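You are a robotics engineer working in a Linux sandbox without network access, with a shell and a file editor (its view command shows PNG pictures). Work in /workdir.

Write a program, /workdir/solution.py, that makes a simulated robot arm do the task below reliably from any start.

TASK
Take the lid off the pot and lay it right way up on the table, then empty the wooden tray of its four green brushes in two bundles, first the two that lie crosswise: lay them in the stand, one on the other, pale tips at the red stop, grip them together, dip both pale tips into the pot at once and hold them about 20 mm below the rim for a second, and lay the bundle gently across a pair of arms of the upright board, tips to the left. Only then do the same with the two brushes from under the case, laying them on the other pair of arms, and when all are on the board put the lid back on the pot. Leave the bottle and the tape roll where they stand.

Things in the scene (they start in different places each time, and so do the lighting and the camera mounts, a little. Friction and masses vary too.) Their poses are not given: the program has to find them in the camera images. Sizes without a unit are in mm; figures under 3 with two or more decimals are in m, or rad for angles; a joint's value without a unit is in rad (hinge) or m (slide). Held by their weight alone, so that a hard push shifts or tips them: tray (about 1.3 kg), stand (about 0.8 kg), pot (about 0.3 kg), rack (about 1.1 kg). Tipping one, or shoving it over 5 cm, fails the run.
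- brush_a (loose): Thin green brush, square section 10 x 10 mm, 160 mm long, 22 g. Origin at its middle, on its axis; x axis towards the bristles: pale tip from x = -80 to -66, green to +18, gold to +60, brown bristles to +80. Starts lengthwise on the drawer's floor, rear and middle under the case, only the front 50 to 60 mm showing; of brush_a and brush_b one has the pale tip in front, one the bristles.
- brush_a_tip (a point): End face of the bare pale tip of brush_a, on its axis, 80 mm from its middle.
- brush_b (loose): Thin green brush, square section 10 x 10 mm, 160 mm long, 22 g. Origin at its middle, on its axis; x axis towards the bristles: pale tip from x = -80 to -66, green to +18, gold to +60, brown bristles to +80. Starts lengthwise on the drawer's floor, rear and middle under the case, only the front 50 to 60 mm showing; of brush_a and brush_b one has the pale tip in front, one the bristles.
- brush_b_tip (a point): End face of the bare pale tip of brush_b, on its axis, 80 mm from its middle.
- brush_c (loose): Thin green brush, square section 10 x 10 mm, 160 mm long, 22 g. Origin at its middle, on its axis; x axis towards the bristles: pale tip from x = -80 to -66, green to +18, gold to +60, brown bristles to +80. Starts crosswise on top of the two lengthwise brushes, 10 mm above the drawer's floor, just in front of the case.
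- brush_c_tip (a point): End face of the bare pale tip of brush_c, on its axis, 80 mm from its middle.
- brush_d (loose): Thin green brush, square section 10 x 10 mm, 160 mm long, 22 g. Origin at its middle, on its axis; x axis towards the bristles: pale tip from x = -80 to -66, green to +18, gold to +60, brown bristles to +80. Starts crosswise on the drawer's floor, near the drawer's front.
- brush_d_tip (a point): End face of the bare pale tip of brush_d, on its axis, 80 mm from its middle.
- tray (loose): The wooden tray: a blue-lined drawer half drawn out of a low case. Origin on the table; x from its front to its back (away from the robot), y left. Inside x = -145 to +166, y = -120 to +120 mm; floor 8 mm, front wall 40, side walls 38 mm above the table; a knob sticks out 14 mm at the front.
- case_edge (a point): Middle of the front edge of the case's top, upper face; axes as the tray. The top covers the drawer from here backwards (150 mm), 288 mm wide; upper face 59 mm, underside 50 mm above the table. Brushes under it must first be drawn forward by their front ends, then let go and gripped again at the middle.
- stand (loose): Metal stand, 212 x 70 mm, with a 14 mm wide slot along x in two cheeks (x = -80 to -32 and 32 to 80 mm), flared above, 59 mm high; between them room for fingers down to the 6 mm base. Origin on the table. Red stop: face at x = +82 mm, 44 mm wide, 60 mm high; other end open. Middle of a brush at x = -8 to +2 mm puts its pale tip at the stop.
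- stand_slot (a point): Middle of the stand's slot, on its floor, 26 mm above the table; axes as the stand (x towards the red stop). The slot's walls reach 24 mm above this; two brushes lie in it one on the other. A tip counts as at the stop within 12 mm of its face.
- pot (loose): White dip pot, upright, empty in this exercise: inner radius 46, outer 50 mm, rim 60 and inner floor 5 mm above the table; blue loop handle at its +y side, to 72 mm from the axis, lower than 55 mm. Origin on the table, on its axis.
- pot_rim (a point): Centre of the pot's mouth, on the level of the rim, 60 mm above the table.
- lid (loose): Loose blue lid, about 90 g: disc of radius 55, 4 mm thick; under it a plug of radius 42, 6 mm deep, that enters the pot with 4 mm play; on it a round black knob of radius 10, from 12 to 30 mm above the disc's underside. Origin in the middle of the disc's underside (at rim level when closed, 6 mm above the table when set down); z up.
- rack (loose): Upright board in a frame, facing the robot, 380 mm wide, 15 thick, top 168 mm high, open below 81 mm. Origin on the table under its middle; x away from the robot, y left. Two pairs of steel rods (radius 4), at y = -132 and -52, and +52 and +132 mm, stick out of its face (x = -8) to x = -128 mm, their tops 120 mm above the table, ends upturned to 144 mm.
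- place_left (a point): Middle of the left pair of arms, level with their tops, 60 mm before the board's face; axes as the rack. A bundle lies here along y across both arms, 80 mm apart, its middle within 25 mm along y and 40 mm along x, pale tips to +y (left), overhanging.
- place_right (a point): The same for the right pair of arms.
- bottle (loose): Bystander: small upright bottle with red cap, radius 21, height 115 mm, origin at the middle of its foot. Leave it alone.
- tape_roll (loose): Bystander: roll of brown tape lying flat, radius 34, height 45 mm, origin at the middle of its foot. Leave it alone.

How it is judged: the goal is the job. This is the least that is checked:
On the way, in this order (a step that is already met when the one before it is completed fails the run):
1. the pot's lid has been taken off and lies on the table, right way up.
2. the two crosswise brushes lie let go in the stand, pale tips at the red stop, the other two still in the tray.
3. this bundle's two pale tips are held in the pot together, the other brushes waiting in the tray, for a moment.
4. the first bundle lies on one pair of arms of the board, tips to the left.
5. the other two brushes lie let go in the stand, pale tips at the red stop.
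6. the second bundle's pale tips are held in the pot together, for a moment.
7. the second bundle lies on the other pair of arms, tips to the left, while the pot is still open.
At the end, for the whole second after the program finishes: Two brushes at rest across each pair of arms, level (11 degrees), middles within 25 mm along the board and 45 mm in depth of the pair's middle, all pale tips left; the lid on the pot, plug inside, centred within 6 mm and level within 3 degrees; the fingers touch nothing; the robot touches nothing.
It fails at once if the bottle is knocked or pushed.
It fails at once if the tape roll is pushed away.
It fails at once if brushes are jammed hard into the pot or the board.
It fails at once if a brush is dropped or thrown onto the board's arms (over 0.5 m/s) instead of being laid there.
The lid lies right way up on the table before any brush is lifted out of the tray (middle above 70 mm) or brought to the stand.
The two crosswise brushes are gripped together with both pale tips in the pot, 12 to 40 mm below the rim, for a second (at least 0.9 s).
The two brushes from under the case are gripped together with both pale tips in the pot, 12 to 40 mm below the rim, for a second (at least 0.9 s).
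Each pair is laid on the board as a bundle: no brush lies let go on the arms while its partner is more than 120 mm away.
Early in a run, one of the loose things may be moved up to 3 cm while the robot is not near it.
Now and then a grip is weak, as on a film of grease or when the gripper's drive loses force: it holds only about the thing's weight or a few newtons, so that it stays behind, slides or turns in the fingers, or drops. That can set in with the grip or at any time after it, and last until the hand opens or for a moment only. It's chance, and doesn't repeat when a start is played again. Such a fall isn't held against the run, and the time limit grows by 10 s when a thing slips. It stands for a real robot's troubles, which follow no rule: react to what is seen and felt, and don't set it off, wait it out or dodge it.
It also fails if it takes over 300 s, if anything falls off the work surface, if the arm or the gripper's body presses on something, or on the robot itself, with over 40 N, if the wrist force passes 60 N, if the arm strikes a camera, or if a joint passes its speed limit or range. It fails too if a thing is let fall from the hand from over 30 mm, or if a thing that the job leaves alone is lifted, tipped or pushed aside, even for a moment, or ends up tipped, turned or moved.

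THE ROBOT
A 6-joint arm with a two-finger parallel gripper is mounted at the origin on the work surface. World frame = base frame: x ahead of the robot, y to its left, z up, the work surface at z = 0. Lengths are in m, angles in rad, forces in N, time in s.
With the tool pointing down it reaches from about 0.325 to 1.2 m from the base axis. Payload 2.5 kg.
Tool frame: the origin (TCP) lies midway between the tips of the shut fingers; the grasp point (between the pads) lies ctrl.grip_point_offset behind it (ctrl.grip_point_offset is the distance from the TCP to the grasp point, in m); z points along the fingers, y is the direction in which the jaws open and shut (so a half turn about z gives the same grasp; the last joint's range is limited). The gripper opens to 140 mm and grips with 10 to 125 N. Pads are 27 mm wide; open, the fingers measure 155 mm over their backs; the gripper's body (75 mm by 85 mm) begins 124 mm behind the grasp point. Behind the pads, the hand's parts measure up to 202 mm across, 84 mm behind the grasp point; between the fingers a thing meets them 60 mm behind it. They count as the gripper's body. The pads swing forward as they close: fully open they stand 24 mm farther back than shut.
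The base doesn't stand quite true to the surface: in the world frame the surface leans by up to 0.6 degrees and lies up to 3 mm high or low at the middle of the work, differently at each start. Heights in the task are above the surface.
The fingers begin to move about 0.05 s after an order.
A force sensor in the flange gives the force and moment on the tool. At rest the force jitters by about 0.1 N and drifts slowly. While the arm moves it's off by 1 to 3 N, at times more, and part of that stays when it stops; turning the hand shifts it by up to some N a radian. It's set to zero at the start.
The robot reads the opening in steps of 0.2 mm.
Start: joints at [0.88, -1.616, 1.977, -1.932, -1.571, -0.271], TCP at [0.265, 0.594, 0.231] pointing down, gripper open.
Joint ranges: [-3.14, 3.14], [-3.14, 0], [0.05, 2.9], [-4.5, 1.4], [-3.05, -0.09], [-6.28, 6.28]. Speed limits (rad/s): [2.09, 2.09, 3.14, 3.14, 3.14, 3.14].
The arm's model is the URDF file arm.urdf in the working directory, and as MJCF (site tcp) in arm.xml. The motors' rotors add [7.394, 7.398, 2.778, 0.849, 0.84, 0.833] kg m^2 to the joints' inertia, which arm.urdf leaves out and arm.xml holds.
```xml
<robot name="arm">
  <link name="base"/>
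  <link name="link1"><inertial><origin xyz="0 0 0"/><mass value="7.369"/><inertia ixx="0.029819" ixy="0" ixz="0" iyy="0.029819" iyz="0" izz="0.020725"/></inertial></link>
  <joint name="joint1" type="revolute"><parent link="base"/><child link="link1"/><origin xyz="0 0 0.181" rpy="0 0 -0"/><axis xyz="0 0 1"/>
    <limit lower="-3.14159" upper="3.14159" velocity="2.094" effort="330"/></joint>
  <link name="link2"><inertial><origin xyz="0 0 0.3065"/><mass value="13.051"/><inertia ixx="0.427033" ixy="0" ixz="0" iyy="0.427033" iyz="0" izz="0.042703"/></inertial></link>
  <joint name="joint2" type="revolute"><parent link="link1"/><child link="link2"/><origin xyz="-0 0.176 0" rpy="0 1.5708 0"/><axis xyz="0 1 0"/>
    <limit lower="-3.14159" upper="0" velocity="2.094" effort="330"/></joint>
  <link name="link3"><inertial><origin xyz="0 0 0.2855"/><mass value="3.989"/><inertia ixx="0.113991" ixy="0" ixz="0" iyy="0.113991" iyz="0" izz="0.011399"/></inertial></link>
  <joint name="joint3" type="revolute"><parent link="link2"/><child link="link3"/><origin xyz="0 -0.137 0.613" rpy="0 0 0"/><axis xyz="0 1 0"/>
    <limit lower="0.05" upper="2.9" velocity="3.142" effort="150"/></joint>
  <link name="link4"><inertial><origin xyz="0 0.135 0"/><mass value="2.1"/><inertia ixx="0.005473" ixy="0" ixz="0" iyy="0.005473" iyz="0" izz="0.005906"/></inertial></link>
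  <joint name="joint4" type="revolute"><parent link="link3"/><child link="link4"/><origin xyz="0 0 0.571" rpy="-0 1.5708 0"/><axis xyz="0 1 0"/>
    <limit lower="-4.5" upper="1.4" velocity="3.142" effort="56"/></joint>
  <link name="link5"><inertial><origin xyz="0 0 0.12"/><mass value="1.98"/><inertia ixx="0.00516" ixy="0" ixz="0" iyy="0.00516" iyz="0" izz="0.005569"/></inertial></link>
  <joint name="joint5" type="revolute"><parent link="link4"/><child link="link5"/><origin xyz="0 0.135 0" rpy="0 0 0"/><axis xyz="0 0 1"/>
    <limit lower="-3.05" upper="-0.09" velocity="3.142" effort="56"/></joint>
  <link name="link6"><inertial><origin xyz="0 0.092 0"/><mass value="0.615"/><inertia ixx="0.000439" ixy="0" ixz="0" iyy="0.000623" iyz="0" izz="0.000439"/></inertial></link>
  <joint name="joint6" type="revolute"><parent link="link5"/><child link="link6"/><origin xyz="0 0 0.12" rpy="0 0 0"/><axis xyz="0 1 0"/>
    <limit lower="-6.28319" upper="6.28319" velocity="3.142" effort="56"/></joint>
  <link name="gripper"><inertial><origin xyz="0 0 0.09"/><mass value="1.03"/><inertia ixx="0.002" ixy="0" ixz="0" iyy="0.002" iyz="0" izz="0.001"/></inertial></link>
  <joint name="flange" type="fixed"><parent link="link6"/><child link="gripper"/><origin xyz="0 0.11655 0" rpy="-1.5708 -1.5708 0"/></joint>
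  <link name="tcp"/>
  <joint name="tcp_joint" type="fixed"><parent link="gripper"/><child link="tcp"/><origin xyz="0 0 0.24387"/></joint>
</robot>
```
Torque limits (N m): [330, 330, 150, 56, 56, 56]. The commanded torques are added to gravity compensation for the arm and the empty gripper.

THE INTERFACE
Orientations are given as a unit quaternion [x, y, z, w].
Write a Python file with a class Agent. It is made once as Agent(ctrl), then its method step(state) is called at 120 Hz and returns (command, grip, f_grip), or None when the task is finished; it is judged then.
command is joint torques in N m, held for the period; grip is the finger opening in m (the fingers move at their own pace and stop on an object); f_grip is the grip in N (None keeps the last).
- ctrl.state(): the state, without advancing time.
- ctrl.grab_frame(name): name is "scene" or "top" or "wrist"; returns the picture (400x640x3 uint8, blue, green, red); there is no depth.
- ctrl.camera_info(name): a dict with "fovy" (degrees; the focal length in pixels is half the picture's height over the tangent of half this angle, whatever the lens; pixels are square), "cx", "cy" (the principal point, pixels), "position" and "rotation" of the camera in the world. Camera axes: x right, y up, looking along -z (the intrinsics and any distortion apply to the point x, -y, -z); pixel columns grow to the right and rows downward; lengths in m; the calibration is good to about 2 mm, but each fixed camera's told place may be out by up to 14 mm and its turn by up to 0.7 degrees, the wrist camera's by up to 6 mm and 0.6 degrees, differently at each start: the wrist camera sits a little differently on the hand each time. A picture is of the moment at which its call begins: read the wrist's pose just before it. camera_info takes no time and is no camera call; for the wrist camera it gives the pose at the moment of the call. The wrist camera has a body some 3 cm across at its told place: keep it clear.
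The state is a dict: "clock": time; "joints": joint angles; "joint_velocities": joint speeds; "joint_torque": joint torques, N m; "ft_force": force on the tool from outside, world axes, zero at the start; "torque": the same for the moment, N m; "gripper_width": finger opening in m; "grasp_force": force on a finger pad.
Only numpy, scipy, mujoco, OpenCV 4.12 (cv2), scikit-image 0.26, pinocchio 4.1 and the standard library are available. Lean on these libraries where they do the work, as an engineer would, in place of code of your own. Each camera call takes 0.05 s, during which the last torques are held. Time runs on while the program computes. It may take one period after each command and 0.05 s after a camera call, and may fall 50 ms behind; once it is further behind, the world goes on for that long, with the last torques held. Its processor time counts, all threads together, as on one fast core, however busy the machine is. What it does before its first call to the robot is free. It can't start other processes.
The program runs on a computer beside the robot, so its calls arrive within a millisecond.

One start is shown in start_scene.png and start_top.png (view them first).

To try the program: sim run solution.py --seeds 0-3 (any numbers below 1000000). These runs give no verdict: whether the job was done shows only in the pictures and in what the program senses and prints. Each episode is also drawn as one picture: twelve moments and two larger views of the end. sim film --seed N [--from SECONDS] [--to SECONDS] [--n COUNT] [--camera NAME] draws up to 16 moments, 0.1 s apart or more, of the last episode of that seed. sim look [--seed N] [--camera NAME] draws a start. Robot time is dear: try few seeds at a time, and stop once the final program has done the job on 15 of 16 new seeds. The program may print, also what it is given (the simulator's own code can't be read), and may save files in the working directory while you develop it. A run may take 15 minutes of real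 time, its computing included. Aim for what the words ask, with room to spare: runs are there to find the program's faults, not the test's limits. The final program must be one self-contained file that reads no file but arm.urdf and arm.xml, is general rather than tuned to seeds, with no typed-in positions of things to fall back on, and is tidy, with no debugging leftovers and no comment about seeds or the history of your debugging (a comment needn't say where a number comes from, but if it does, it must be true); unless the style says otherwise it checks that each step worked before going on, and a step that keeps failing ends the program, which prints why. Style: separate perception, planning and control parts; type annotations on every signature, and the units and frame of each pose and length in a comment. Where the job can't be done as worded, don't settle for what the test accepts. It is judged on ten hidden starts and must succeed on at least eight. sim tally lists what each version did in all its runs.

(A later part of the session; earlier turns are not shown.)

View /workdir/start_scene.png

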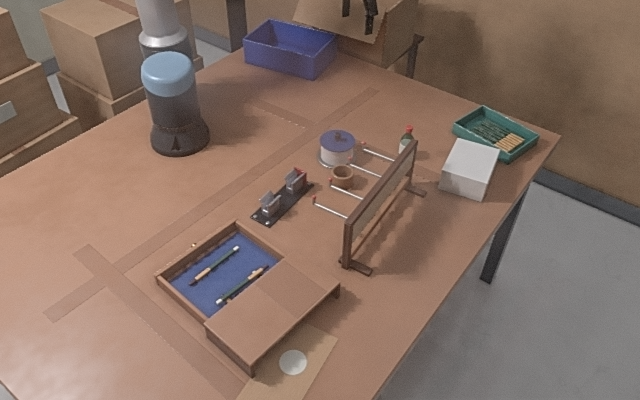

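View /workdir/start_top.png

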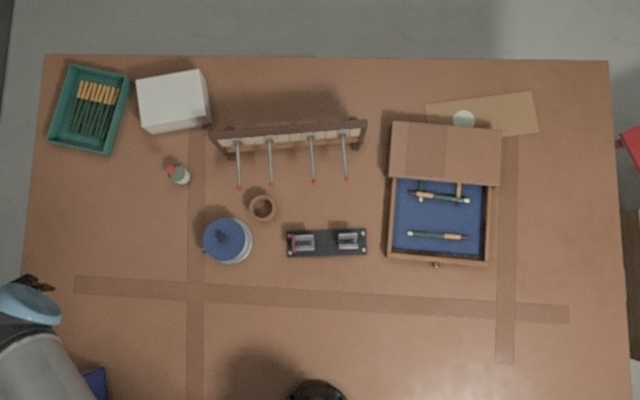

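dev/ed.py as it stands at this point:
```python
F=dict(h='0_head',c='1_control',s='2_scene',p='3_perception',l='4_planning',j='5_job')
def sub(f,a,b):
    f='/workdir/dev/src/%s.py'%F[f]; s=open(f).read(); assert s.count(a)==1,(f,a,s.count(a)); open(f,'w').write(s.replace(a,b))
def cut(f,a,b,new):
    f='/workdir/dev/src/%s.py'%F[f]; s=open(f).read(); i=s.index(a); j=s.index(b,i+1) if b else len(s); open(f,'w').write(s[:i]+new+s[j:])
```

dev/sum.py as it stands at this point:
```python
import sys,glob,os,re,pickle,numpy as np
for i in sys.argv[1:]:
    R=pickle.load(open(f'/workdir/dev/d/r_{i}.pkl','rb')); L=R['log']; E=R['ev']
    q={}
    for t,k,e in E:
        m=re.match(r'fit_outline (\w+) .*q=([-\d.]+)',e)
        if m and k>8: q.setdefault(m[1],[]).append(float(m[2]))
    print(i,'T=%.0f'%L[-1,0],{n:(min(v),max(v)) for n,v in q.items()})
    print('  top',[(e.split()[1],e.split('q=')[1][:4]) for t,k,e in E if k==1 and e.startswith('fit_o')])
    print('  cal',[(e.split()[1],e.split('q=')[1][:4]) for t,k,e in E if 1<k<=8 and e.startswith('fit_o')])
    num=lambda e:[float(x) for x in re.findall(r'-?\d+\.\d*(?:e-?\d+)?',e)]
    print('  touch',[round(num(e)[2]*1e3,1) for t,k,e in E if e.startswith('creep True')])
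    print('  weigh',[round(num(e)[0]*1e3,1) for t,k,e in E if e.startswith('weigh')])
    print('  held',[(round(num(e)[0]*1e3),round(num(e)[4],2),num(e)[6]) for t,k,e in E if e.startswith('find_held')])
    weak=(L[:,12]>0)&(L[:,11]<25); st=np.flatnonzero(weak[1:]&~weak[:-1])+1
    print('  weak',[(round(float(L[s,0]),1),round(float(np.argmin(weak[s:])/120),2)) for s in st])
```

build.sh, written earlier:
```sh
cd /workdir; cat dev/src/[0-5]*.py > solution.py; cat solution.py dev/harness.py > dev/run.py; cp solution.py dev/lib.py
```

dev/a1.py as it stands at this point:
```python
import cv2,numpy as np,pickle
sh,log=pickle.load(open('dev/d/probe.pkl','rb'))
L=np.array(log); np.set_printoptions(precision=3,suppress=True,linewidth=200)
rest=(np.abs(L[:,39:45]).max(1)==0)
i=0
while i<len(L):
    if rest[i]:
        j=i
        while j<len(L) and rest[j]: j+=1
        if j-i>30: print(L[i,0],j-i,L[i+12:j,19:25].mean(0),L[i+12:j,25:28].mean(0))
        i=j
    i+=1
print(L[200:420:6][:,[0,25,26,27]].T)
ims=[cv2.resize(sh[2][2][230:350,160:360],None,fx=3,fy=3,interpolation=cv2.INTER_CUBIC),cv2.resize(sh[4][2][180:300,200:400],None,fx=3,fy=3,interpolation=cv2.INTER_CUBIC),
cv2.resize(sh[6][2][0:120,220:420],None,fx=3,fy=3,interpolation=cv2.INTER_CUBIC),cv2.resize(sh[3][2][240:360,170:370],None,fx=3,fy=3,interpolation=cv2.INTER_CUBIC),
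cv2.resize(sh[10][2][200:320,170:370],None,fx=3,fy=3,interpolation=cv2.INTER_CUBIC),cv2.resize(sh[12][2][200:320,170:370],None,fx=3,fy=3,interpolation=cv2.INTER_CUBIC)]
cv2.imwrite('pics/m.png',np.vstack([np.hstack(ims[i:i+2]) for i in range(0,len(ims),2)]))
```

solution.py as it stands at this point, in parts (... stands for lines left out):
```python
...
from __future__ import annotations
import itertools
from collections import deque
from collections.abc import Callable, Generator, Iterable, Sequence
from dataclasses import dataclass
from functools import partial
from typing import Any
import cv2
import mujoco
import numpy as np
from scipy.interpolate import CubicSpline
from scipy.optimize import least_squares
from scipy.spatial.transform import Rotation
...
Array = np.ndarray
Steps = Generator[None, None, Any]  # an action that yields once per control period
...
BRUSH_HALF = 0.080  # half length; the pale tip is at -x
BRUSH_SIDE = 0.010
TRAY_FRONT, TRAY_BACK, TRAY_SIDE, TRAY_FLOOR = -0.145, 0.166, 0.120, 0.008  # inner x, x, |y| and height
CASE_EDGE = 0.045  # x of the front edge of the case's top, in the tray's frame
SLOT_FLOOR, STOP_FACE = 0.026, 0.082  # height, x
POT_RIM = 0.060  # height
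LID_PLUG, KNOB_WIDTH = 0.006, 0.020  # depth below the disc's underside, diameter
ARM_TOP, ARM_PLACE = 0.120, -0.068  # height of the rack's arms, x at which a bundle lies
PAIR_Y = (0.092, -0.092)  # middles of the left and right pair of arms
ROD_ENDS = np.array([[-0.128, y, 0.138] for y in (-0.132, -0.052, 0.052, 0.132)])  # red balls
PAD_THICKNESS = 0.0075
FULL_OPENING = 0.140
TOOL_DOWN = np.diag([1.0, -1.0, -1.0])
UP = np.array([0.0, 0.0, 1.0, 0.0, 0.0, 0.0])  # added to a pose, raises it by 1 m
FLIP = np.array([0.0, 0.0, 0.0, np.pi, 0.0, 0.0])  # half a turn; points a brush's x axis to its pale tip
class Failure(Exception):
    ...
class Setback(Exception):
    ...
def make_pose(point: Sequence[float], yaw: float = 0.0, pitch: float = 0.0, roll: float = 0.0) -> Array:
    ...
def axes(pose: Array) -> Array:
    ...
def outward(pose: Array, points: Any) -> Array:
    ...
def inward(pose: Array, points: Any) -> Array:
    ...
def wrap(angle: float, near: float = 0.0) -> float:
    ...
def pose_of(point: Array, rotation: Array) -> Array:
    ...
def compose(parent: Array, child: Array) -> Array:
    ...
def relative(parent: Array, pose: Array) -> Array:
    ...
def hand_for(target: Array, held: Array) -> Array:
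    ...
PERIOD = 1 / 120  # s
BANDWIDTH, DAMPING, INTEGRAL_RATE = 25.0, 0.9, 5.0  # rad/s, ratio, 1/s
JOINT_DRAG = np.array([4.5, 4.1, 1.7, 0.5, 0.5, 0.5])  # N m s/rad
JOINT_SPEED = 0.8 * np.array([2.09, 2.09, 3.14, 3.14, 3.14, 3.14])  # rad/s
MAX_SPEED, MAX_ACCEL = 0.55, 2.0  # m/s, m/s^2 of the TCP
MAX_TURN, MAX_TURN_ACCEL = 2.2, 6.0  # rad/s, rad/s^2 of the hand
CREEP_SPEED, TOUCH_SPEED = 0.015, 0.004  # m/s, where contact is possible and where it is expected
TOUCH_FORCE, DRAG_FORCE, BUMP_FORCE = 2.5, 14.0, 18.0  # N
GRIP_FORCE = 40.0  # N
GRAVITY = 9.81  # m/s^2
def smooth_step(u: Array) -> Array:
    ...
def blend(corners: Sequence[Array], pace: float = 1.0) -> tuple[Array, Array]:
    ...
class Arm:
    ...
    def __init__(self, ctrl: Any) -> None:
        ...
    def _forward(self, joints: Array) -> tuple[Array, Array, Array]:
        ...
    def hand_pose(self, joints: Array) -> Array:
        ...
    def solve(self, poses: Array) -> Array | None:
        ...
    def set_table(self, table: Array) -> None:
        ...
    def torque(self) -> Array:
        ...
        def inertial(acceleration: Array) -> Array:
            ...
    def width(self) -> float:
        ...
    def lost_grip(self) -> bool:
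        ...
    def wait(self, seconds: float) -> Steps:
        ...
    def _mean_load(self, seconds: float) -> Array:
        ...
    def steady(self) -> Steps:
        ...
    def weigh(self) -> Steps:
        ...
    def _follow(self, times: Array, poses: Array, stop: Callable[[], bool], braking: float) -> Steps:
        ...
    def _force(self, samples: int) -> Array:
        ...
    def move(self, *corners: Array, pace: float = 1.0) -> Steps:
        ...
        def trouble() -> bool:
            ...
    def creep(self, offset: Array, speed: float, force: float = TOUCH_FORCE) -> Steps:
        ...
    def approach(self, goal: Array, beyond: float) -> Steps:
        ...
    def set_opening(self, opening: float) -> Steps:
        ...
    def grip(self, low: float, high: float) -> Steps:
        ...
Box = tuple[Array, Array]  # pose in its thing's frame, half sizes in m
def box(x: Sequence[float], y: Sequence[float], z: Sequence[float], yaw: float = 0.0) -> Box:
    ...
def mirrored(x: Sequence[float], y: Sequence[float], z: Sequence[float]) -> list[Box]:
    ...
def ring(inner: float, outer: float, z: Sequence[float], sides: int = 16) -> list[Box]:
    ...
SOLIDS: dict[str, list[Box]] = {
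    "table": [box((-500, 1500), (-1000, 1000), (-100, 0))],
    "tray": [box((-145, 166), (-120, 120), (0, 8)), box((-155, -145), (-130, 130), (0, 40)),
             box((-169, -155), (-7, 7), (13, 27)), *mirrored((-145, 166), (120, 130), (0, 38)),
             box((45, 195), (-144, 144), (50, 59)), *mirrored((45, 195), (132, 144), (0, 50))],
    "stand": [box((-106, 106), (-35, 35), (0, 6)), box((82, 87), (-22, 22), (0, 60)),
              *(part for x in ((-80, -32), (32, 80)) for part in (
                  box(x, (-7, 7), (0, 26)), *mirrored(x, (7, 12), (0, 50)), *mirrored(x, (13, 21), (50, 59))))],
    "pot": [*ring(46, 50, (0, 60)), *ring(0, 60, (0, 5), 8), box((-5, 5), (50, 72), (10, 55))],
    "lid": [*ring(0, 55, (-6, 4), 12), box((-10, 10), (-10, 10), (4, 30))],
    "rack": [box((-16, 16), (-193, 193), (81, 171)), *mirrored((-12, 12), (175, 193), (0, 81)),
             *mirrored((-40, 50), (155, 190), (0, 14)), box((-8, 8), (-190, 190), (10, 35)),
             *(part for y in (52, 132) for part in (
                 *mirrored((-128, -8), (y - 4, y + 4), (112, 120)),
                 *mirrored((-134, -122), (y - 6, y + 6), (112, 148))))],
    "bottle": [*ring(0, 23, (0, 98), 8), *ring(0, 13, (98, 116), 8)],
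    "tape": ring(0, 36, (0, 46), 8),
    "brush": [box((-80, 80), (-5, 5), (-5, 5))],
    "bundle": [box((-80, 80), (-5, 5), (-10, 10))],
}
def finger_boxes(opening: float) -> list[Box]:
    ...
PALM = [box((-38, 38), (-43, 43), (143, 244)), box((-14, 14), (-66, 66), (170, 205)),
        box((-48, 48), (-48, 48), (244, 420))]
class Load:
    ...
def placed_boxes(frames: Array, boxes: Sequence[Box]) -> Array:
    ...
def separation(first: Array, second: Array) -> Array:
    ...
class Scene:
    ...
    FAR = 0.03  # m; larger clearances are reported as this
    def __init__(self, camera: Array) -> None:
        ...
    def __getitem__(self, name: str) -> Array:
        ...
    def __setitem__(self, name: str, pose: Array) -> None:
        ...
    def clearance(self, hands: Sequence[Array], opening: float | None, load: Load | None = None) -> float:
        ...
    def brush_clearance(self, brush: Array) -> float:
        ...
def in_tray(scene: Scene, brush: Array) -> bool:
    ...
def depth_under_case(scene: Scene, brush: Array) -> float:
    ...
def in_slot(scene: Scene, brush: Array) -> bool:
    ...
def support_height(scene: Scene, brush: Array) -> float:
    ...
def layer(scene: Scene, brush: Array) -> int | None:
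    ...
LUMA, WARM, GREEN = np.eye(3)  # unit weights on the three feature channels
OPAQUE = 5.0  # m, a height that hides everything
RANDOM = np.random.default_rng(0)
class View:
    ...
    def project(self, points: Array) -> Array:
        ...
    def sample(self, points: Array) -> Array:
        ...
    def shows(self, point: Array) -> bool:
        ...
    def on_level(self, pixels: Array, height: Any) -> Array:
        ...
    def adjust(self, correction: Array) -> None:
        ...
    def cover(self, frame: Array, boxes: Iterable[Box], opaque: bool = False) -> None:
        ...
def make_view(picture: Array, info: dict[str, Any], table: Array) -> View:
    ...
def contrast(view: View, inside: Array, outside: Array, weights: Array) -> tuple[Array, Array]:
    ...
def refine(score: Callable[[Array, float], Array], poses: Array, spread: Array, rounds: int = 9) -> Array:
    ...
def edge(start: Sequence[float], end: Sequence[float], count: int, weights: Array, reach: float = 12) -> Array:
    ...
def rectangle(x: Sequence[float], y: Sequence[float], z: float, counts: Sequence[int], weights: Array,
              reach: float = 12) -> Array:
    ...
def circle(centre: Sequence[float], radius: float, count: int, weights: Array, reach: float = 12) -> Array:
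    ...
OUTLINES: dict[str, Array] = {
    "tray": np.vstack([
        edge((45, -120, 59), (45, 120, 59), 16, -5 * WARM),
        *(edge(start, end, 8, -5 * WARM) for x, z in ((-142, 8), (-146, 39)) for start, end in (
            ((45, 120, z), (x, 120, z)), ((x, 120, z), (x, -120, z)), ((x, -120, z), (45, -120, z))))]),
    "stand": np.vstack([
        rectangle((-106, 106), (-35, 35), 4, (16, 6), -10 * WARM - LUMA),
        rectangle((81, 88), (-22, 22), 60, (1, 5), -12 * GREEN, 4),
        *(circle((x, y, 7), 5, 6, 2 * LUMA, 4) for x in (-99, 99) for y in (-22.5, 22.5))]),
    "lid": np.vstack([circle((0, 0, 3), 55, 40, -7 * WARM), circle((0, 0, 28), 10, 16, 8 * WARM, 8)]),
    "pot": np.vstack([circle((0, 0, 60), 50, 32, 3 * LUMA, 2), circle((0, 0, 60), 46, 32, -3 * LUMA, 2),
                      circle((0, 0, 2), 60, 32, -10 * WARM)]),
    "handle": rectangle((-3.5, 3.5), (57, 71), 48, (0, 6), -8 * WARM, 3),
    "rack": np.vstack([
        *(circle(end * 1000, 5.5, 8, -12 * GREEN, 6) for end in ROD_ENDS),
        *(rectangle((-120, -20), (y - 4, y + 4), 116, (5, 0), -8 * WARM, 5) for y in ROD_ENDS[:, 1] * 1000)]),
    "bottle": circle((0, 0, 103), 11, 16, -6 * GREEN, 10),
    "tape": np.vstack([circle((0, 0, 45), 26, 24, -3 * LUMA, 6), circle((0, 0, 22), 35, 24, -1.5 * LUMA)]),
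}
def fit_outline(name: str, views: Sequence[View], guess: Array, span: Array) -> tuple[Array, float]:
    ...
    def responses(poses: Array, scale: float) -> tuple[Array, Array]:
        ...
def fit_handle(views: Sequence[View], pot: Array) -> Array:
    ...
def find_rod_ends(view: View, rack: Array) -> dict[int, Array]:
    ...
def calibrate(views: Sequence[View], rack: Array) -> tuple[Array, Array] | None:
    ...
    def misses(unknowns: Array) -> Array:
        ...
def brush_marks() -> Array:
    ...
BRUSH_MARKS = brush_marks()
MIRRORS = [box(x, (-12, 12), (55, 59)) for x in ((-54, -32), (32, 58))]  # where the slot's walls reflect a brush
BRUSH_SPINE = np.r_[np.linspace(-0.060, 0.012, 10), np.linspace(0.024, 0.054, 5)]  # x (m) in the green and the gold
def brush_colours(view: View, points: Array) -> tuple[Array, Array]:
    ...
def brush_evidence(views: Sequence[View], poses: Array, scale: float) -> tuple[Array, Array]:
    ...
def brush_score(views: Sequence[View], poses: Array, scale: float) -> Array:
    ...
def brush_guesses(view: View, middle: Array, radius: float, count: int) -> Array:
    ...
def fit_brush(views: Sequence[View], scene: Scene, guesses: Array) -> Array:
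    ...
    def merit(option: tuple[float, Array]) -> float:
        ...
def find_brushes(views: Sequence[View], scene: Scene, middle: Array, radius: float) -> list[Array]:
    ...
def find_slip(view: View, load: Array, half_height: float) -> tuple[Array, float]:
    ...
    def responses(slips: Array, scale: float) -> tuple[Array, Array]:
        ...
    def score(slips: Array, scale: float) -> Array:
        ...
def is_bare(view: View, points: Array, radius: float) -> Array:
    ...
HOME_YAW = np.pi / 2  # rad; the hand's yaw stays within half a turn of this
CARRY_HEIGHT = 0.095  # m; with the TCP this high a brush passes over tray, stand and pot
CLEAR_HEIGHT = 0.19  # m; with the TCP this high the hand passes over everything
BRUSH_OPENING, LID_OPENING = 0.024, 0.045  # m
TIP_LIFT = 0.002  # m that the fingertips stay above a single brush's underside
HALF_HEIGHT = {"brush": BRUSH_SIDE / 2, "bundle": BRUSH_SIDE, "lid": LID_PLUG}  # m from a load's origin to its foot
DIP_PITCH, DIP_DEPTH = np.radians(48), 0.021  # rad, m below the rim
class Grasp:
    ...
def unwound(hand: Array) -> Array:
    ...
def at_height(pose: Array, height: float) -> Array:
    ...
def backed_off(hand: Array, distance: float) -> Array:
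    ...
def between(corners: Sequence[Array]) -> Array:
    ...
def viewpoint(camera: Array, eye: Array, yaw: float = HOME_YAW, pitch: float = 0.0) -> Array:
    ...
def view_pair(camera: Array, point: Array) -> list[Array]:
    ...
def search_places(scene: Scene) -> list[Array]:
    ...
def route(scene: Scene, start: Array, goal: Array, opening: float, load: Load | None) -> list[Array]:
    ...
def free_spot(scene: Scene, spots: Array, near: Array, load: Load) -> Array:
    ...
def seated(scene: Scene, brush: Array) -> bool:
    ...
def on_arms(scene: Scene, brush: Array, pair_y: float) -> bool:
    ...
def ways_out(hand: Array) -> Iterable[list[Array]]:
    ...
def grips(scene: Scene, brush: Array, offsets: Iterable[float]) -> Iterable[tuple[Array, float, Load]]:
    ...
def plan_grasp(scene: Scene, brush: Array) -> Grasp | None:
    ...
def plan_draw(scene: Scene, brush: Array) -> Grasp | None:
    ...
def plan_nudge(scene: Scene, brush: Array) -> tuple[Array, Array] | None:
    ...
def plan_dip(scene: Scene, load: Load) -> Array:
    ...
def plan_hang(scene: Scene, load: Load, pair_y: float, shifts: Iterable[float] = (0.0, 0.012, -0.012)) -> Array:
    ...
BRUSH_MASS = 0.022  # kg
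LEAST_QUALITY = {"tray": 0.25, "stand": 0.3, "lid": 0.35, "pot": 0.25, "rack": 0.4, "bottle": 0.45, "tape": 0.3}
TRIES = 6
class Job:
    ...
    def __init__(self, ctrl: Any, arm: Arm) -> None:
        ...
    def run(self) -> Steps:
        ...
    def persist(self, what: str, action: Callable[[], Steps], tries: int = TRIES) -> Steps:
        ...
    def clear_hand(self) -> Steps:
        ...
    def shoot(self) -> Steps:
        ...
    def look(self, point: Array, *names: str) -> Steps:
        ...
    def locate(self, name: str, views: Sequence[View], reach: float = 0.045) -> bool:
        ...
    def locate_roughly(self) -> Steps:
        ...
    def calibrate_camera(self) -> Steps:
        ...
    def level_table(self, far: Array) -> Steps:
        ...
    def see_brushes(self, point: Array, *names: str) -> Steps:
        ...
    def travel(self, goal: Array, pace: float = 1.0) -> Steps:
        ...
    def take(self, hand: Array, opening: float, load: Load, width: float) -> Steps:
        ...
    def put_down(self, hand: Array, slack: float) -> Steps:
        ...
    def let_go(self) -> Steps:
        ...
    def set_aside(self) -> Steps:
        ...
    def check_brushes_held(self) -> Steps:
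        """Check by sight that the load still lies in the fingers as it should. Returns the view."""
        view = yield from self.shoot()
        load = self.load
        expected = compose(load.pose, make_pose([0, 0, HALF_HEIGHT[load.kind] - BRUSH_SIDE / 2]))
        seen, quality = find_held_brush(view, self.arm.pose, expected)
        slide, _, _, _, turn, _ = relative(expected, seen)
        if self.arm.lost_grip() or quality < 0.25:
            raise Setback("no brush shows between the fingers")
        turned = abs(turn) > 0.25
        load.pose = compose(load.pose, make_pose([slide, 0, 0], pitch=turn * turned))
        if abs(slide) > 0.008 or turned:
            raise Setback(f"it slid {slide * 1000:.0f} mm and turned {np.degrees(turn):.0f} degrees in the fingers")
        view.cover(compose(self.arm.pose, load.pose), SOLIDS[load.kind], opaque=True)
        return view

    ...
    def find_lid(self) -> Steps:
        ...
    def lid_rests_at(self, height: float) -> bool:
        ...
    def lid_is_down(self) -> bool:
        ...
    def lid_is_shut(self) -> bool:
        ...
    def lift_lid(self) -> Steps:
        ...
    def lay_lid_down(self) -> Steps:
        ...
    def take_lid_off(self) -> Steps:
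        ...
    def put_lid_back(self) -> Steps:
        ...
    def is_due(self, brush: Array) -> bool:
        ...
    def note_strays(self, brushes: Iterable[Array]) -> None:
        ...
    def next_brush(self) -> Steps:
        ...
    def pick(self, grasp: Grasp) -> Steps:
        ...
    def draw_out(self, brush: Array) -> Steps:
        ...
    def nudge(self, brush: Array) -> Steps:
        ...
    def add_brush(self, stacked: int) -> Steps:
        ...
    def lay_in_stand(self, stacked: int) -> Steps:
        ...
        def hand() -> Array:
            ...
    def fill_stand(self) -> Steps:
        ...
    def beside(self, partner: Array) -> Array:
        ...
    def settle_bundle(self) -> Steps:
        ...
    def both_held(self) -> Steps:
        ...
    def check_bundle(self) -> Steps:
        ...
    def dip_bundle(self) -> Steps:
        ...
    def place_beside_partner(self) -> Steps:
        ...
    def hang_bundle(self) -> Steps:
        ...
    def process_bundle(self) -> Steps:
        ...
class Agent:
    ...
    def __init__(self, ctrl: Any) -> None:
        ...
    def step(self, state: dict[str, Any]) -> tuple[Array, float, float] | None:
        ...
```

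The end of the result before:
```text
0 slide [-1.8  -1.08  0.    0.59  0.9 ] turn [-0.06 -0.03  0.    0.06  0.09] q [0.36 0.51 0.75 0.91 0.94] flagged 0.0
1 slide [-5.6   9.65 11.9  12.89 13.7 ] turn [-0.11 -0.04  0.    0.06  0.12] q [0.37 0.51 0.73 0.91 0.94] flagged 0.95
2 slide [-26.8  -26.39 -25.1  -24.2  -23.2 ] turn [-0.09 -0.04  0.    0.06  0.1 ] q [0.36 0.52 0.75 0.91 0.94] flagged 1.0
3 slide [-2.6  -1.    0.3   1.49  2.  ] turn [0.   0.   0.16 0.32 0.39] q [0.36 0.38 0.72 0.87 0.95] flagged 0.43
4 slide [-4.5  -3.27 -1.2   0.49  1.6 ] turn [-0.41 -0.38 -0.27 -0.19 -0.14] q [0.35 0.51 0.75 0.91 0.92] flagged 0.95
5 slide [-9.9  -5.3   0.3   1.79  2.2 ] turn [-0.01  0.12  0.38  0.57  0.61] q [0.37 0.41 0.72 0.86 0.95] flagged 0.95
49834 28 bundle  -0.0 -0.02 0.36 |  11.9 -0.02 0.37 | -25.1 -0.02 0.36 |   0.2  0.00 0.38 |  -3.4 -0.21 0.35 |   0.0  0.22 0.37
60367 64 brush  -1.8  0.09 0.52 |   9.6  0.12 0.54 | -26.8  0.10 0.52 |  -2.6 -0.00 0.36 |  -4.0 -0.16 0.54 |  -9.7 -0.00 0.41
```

```bash
cd /workdir && python3 - <<'E'
import sys; sys.path.insert(0,'dev')
from ed import *
sub('j','''        expected = compose(load.pose, make_pose([0, 0, HALF_HEIGHT[load.kind] - BRUSH_SIDE / 2]))
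        seen, quality = find_held_brush(view, self.arm.pose, expected)
        slide, _, _, _, turn, _ = relative(expected, seen)
        if self.arm.lost_grip() or quality < 0.25:
            raise Setback("no brush shows between the fingers")
        turned = abs(turn) > 0.25
''','''        (slide, _, _, _, turn, _), quality = find_slip(view, compose(self.arm.pose, load.pose), HALF_HEIGHT[load.kind])
        if self.arm.lost_grip() or quality < 0.2:
            raise Setback("no brush shows between the fingers")
        turned = abs(turn) > 0.2
''')
E
sed -i "s/^wrapf('find_held_brush'.*/wrapf('find_slip', lambda a, r: f'{r[0]} q={r[1]:.2f}')/" dev/harness.py; sed -i "s/find_held/find_slip/" dev/sum.py
sh dev/build.sh; awk 'length>120{print FILENAME": "FNR": "length}' solution.py; sim run dev/run.py --seeds 10-13 | tee dev/out.txt; python3 dev/sum.py $(grep -oP '^\s+id \K\d+' dev/out.txt)
```

```bash
cd /workdir && cat > dev/ends.py <<'E'
import sys,cv2,numpy as np
ims=[cv2.imread(f)[675:] for f in sys.argv[1:]]
for im,f in zip(ims,sys.argv[1:]): cv2.putText(im,f.split('_')[-1],(10,60),0,1,(0,255,255),2)
ims+= [ims[0]*0]*(len(ims)%2)
o=np.vstack([np.hstack(ims[i:i+2]) for i in range(0,len(ims),2)]); print(o.shape); cv2.imwrite('pics/m.png',o)
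E
python3 dev/ends.py pics/film_24_6.png pics/film_24_9.png
```

```text
seed 10: ran (156.96 s, 5.7 s of it while the program computed)
  peaks (forces smoothed over 0.04 s; joint_speed as a share of its limit): {'wrist_N': 11.68, 'joint_speed': 0.8}
  printed:
    25.8 s: trying to take the lid off: it slipped out of the fingers
    id 57412 table [0.     0.     0.0054 0.     0.0073 0.0037]
seed 11: ran (155.57 s, 5.62 s of it while the program computed)
  peaks (forces smoothed over 0.04 s; joint_speed as a share of its limit): {'wrist_N': 11.64, 'joint_speed': 0.8}
  printed:
    32.7 s: trying to take the lid off: the lid does not lie flat on the table
    id 74731 table [ 0.      0.     -0.0052  0.     -0.0038 -0.0033]
seed 12: ran (154.96 s, 5.84 s of it while the program computed)
  peaks (forces smoothed over 0.04 s; joint_speed as a share of its limit): {'wrist_N': 11.08, 'joint_speed': 0.8}
  printed:
    id 58984 table [ 0.      0.     -0.0028  0.     -0.0068 -0.0048]
seed 13: ran (167.62 s, 6.21 s of it while the program computed)
  peaks (forces smoothed over 0.04 s; joint_speed as a share of its limit): {'wrist_N': 11.59, 'joint_speed': 0.8}
  printed:
    11.7 s: trying to calibrate the wrist camera: the views of the rack disagree
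    93.1 s: trying to lay two brushes in the stand: the fingers closed to 0.3 mm
    id 19692 table [0.     0.     0.0032 0.     0.0057 0.0027]
seed 10 drawn, picture: /workdir/pics/film_28_10.png
seed 11 drawn, picture: /workdir/pics/film_28_11.png
seed 12 drawn, picture: /workdir/pics/film_28_12.png
seed 13 drawn, picture: /workdir/pics/film_28_13.png
4 run
57412 T=156 {'bottle': (0.64, 0.85), 'tape': (0.24, 0.4), 'lid': (0.85, 0.86), 'handle': (0.69, 0.69), 'stand': (0.75, 0.89), 'tray': (0.48, 0.5), 'rack': (0.78, 0.85), 'pot': (0.63, 0.64)}
  top [('rack', '0.51'), ('tray', '0.54'), ('stand', '0.68'), ('lid', '0.65'), ('bottle', '0.66'), ('tape', '0.43')]
  cal [('rack', '0.87'), ('bottle', '0.74'), ('tape', '0.45'), ('stand', '0.74'), ('lid', '0.55'), ('tray', '0.43')]
  touch [2.2, 4.5, 15.1, 28.0, 38.1, 116.0, 28.1, 38.1, 115.9, 69.1]
  weigh [43.4, 45.8, 44.9, 45.1, 44.0, 44.6, 44.7, 45.0]
  held [(0, -0.0, 0.83), (0, 0.0, 0.57), (-1, 0.0, 0.74), (0, 0.02, 0.68), (0, 0.0, 0.68), (0, -0.0, 0.76), (0, -0.0, 0.85), (0, 0.0, 0.55), (-1, -0.0, 0.74), (0, 0.03, 0.69), (0, -0.0, 0.67), (0, -0.0, 0.84)]
  weak [(25.6, 0.23), (90.6, 0.26)]
74731 T=154 {'bottle': (0.62, 0.88), 'tape': (0.42, 0.45), 'lid': (0.82, 0.85), 'handle': (0.8, 0.83), 'stand': (0.77, 0.91), 'tray': (0.51, 0.53), 'rack': (0.77, 0.85), 'pot': (0.58, 0.59)}
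  top [('rack', '0.53'), ('tray', '0.65'), ('stand', '0.75'), ('lid', '0.76'), ('bottle', '0.71'), ('tape', '0.49')]
  cal [('rack', '0.86'), ('bottle', '0.83'), ('tape', '0.46'), ('stand', '0.63'), ('lid', '0.84'), ('tray', '0.42')]
  touch [-3.1, -5.0, 15.1, 32.0, 32.3, 38.1, 115.9, 30.6, 31.0, 38.1, 115.9, 69.1]
  weigh [43.2, 44.4, 46.1, 45.0, 42.8, 44.4, 46.3, 45.2]
  held [(0, 0.0, 0.74), (0, 0.0, 0.53), (0, -0.0, 0.68), (0, -0.02, 0.87), (0, -0.0, 0.75), (0, -0.0, 0.79), (0, 0.0, 0.76), (0, -0.0, 0.52), (0, 0.0, 0.68), (0, -0.01, 0.87), (0, 0.0, 0.74), (0, -0.0, 0.8)]
  weak [(44.3, 0.18), (95.8, 0.11)]
58984 T=154 {'bottle': (0.67, 0.9), 'tape': (0.38, 0.44), 'lid': (0.85, 0.89), 'handle': (0.71, 0.76), 'stand': (0.82, 0.93), 'tray': (0.38, 0.41), 'rack': (0.78, 0.85), 'pot': (0.62, 0.62)}
  top [('rack', '0.64'), ('tray', '0.47'), ('stand', '0.74'), ('lid', '0.70'), ('bottle', '0.70'), ('tape', '0.51')]
  cal [('rack', '0.80'), ('bottle', '0.82'), ('tape', '0.22'), ('stand', '0.79'), ('lid', '0.82'), ('tray', '0.33')]
  touch [0.7, -2.0, 18.0, 18.4, 28.6, 38.1, 115.8, 28.1, 38.1, 115.8, 69.0]
  weigh [43.2, 45.5, 45.5, 44.5, 42.8, 45.8, 45.0, 45.1]
  held [(0, -0.0, 0.81), (0, 0.0, 0.54), (0, -0.0, 0.69), (1, -0.1, 0.62), (0, -0.06, 0.69), (0, -0.0, 0.83), (0, 0.0, 0.84), (0, 0.01, 0.55), (0, -0.0, 0.75), (1, -0.08, 0.66), (0, -0.06, 0.73), (0, -0.0, 0.88)]
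  weak [(27.2, 0.14)]
19692 T=166 {'rack': (0.77, 0.87), 'bottle': (0.48, 0.7), 'tape': (0.38, 0.51), 'stand': (0.73, 0.89), 'lid': (0.72, 0.88), 'tray': (0.39, 0.46), 'handle': (0.73, 0.78), 'pot': (0.57, 0.58)}
  top [('rack', '0.58'), ('tray', '0.52'), ('stand', '0.70'), ('lid', '0.52'), ('bottle', '0.49'), ('tape', '0.39')]
  cal [('rack', '0.86')]
  touch [0.7, 2.2, 15.1, 28.4, 38.1, 115.9, 28.1, 38.1, 115.8, 69.0]
  weigh [43.5, 44.5, 45.5, 45.6, 43.6, 45.2, 45.1, 44.9]
  held [(0, -0.0, 0.81), (0, -0.0, 0.59), (-2, 0.02, 0.77), (0, -0.0, 0.82), (0, 0.02, 0.72), (0, 0.0, 0.78), (0, -0.0, 0.82), (0, -0.0, 0.58), (0, -0.0, 0.78), (0, -0.0, 0.84), (0, -0.0, 0.75), (0, -0.0, 0.82)]
  weak []
```

```text
(450, 2400, 3)
```

```bash
cd /workdir && python3 dev/ends.py pics/film_24_6.png pics/film_24_9.png pics/film_28_1[0-3].png; sed -n '/take_lid_off/,/process_bundle/p' dev/d/r_74731.txt | cut -c1-200; echo; awk '$1>84 && $1<108' dev/d/r_19692.txt | cut -c1-220; echo; sed -n '/take_lid_off/,/process_bundle/p' dev/d/r_57412.txt | cut -c1-200; sim tally | tail -3
```

View /workdir/pics/m.png

```text
(1350, 2400, 3)
22.32 [8] >> take_lid_off
24.12 [10] fit_outline bottle [0.5509 0.1355 0.     0.     0.     0.    ] q=0.78 cpu 0.01
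24.12 [10] fit_outline tape [0.6114 0.3439 0.     0.     0.     0.    ] q=0.42 cpu 0.01
24.27 [10] fit_outline lid [0.4374 0.2342 0.0599 0.     0.     0.    ] q=0.83 cpu 0.12
24.27 [10] fit_outline lid [ 0.4376  0.2344  0.0598  0.     -0.0052  0.0216] q=0.82 cpu 0.04
24.27 [10] fit_outline handle [0.4376 0.2344 0.     0.6688 0.     0.    ] q=0.80 cpu 0.01
26.39 [10] creep False [ 0.4376  0.2344  0.069   1.5708 -0.      0.    ] w=45.0
26.72 [10] grip None [ 0.4376  0.2344  0.069   1.5708 -0.      0.    ] w=17.4
27.05 [10] >> set_aside
27.05 [10] free_spot [0.2773 0.2743 0.    ] cpu 0.02
30.03 [10] creep False [0.2773 0.2743 0.017  1.5708 0.     0.    ] w=17.7
30.68 [10] creep True [0.2773 0.2743 0.0151 1.5708 0.     0.    ] w=17.7
32.58 [12] fit_outline bottle [0.5491 0.1366 0.     0.     0.     0.    ] q=0.62 cpu 0.01
32.58 [12] fit_outline tape [0.6138 0.3467 0.     0.     0.     0.    ] q=0.44 cpu 0.02
32.74 [12] fit_outline lid [0.2783 0.2743 0.0083 0.     0.     0.    ] q=0.84 cpu 0.13
32.74 [12] fit_outline lid [ 0.2787  0.2746  0.0104  0.     -0.0085  0.0106] q=0.85 cpu 0.04
32.74 [12] !!! 32.7 s: trying to take the lid off: the lid does not lie flat on the table
32.74 [12] >> clear_hand
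33.30 [12] >> take_lid_off
34.35 [14] fit_outline bottle [0.5491 0.1369 0.     0.     0.     0.    ] q=0.62 cpu 0.02
34.35 [14] fit_outline tape [0.6141 0.3464 0.     0.     0.     0.    ] q=0.44 cpu 0.02
34.51 [14] fit_outline lid [0.2781 0.2743 0.0074 0.     0.     0.    ] q=0.84 cpu 0.13
34.51 [14] fit_outline lid [ 0.2781  0.2741  0.0071  0.     -0.0006 -0.0008] q=0.85 cpu 0.04
34.51 [14] >> process_bundle

84.16 [39] creep True [ 0.664  -0.0187  0.1159  1.4841  0.      0.    ] w=8.2
84.63 [39] >> settle_bundle
85.98 [41] fit_outline rack [ 0.7391  0.0686  0.     -0.0905  0.      0.    ] q=0.82 cpu 0.05
86.14 [41] fit_brush [ 0.6642 -0.0174  0.135  -1.6597  0.    ] [104. 137.] cpu 0.09
86.14 [41] fit_brush [ 0.7232  0.1663  0.0386  2.8286 -0.1437] [4. 7.] cpu 0.07
86.14 [41] find_brushes 2 cpu 0.40
86.46 [41] >> process_bundle
87.74 [43] fit_outline stand [0.4527 0.0285 0.     1.6677 0.     0.    ] q=0.80 cpu 0.05
87.74 [43] fit_outline tape [0.5503 0.1405 0.     0.     0.     0.    ] q=0.51 cpu 0.01
87.90 [43] fit_brush [0.3867 0.2229 0.015  2.2984 0.    ] [ 4. 17.] cpu 0.09
87.90 [43] find_brushes 0 cpu 0.27
88.14 [43] >> add_brush
89.71 [45] fit_outline tray [ 0.5663 -0.2837  0.     -0.059   0.      0.    ] q=0.41 cpu 0.04
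89.87 [45] fit_brush [ 0.6378 -0.2333  0.023  -0.1185  0.    ] [50. 70.] cpu 0.09
89.87 [45] fit_brush [ 0.6328 -0.3229  0.013   3.16    0.    ] [47. 66.] cpu 0.09
89.87 [45] fit_brush [ 0.4501 -0.2894 -0.0231  5.959   0.6647] [16. 32.] cpu 0.04
89.87 [45] find_brushes 3 cpu 0.49
90.23 [45] >> draw_out
90.23 [45] plan_draw (array([ 0.5743, -0.2257,  0.02  ,  3.0231,  0.    ,  0.    ]), 0.024, np.float64(-0.064), 1) cpu 0.01
92.95 [45] creep False [ 0.5743 -0.2257  0.02    3.0231  0.      0.    ] w=24.0
93.12 [45] !!! 93.1 s: trying to lay two brushes in the stand: the fingers closed to 0.3 mm
93.12 [45] >> clear_hand
96.23 [47] fit_outline stand [0.4527 0.029  0.     1.6646 0.     0.    ] q=0.79 cpu 0.05
96.23 [47] fit_outline tape [0.5503 0.1404 0.     0.     0.     0.    ] q=0.51 cpu 0.01
96.39 [47] find_brushes 0 cpu 0.17
96.58 [47] >> add_brush
98.14 [49] fit_outline tray [ 0.5664 -0.2838  0.     -0.0605  0.      0.    ] q=0.41 cpu 0.04
98.30 [49] fit_brush [ 0.6426 -0.2326  0.013  -0.1253  0.    ] [61. 70.] cpu 0.09
98.30 [49] fit_brush [ 0.6331 -0.323   0.013   3.1563  0.    ] [47. 66.] cpu 0.09
98.30 [49] find_brushes 2 cpu 0.47
98.65 [49] >> draw_out
98.65 [49] plan_draw (array([ 0.5791, -0.2246,  0.01  ,  3.0163,  0.    ,  0.    ]), 0.024, np.float64(-0.064), 1) cpu 0.01
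101.39 [49] creep False [ 0.5791 -0.2246  0.01    3.0163  0.      0.    ] w=24.0
101.67 [49] grip None [ 0.5791 -0.2246  0.01    3.0163  0.      0.    ] w=7.0
105.10 [51] fit_outline tray [ 0.5663 -0.2837  0.     -0.0564  0.      0.    ] q=0.41 cpu 0.05
105.26 [51] fit_brush [ 0.5216 -0.2256  0.013  -0.1306  0.    ] [126. 146.] cpu 0.09
105.26 [51] fit_brush [ 0.633  -0.3225  0.013   3.1713  0.    ] [47. 66.] cpu 0.09
105.26 [51] fit_brush [ 0.538  -0.2311  0.013   3.0008  0.    ] [ 5. 18.] cpu 0.09
105.26 [51] find_brushes 2 cpu 0.56
105.63 [51] plan_grasp (array([ 0.5216, -0.2256,  0.01  ,  3.011 ,  0.    ,  0.    ]), 0.024, np.float64(-5.551115123125783e-17), 1) cpu 0.01

21.31 [8] >> take_lid_off
23.12 [10] fit_outline bottle [0.54   0.1373 0.     0.     0.     0.    ] q=0.82 cpu 0.01
23.12 [10] fit_outline tape [0.6151 0.389  0.     0.     0.     0.    ] q=0.27 cpu 0.01
23.27 [10] fit_outline lid [0.4229 0.2369 0.0601 0.     0.     0.    ] q=0.86 cpu 0.11
23.27 [10] fit_outline lid [ 0.4229  0.2367  0.0605  0.     -0.0023 -0.0089] q=0.85 cpu 0.04
23.27 [10] fit_outline handle [ 0.4229  0.2367  0.     -0.2926  0.      0.    ] q=0.69 cpu 0.01
25.15 [10] creep False [ 0.4229  0.2367  0.069   1.5708  0.     -0.    ] w=45.0
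25.48 [10] grip None [ 0.4229  0.2367  0.069   1.5708  0.     -0.    ] w=17.4
25.82 [10] !!! 25.8 s: trying to take the lid off: it slipped out of the fingers
25.82 [10] >> clear_hand
26.29 [10] >> take_lid_off
27.64 [12] fit_outline bottle [0.54   0.1371 0.     0.     0.     0.    ] q=0.81 cpu 0.01
27.64 [12] fit_outline tape [0.6147 0.3888 0.     0.     0.     0.    ] q=0.24 cpu 0.01
27.80 [12] fit_outline lid [0.4234 0.237  0.0605 0.     0.     0.    ] q=0.86 cpu 0.13
27.80 [12] fit_outline lid [ 0.4234  0.237   0.0612  0.     -0.0054  0.0033] q=0.85 cpu 0.04
27.80 [12] fit_outline handle [ 0.4234  0.237   0.     -0.2899  0.      0.    ] q=0.69 cpu 0.01
29.69 [12] creep False [0.4234 0.237  0.069  1.5708 0.     0.    ] w=45.0
30.02 [12] grip None [0.4234 0.237  0.069  1.5708 0.     0.    ] w=17.4
30.35 [12] >> set_aside
30.35 [12] free_spot [0.277 0.309 0.   ] cpu 0.03
33.33 [12] creep False [0.277  0.309  0.017  1.5708 0.     0.    ] w=17.4
33.97 [12] creep True [0.277  0.309  0.0151 1.5708 0.     0.    ] w=17.4
35.93 [14] fit_outline bottle [0.5384 0.1386 0.     0.     0.     0.    ] q=0.65 cpu 0.01
35.93 [14] fit_outline tape [0.6224 0.3697 0.     0.     0.     0.    ] q=0.40 cpu 0.02
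36.09 [14] fit_outline lid [0.2779 0.309  0.0075 0.     0.     0.    ] q=0.85 cpu 0.13
36.09 [14] fit_outline lid [ 0.2777  0.3089  0.007   0.     -0.001  -0.0094] q=0.86 cpu 0.04
36.09 [14] >> process_bundle
version 11, dev/run.py: 4 runs, on seeds 6-9; peak wrist force 13 N, highest fall 12 mm, largest shift of a thing to be left alone 0 mm
version 12, dev/run.py: 4 runs, on seeds 10-13; peak wrist force 12 N, highest fall 3 mm, largest shift of a thing to be left alone 0 mm
The program as it stands hasn't run.
```

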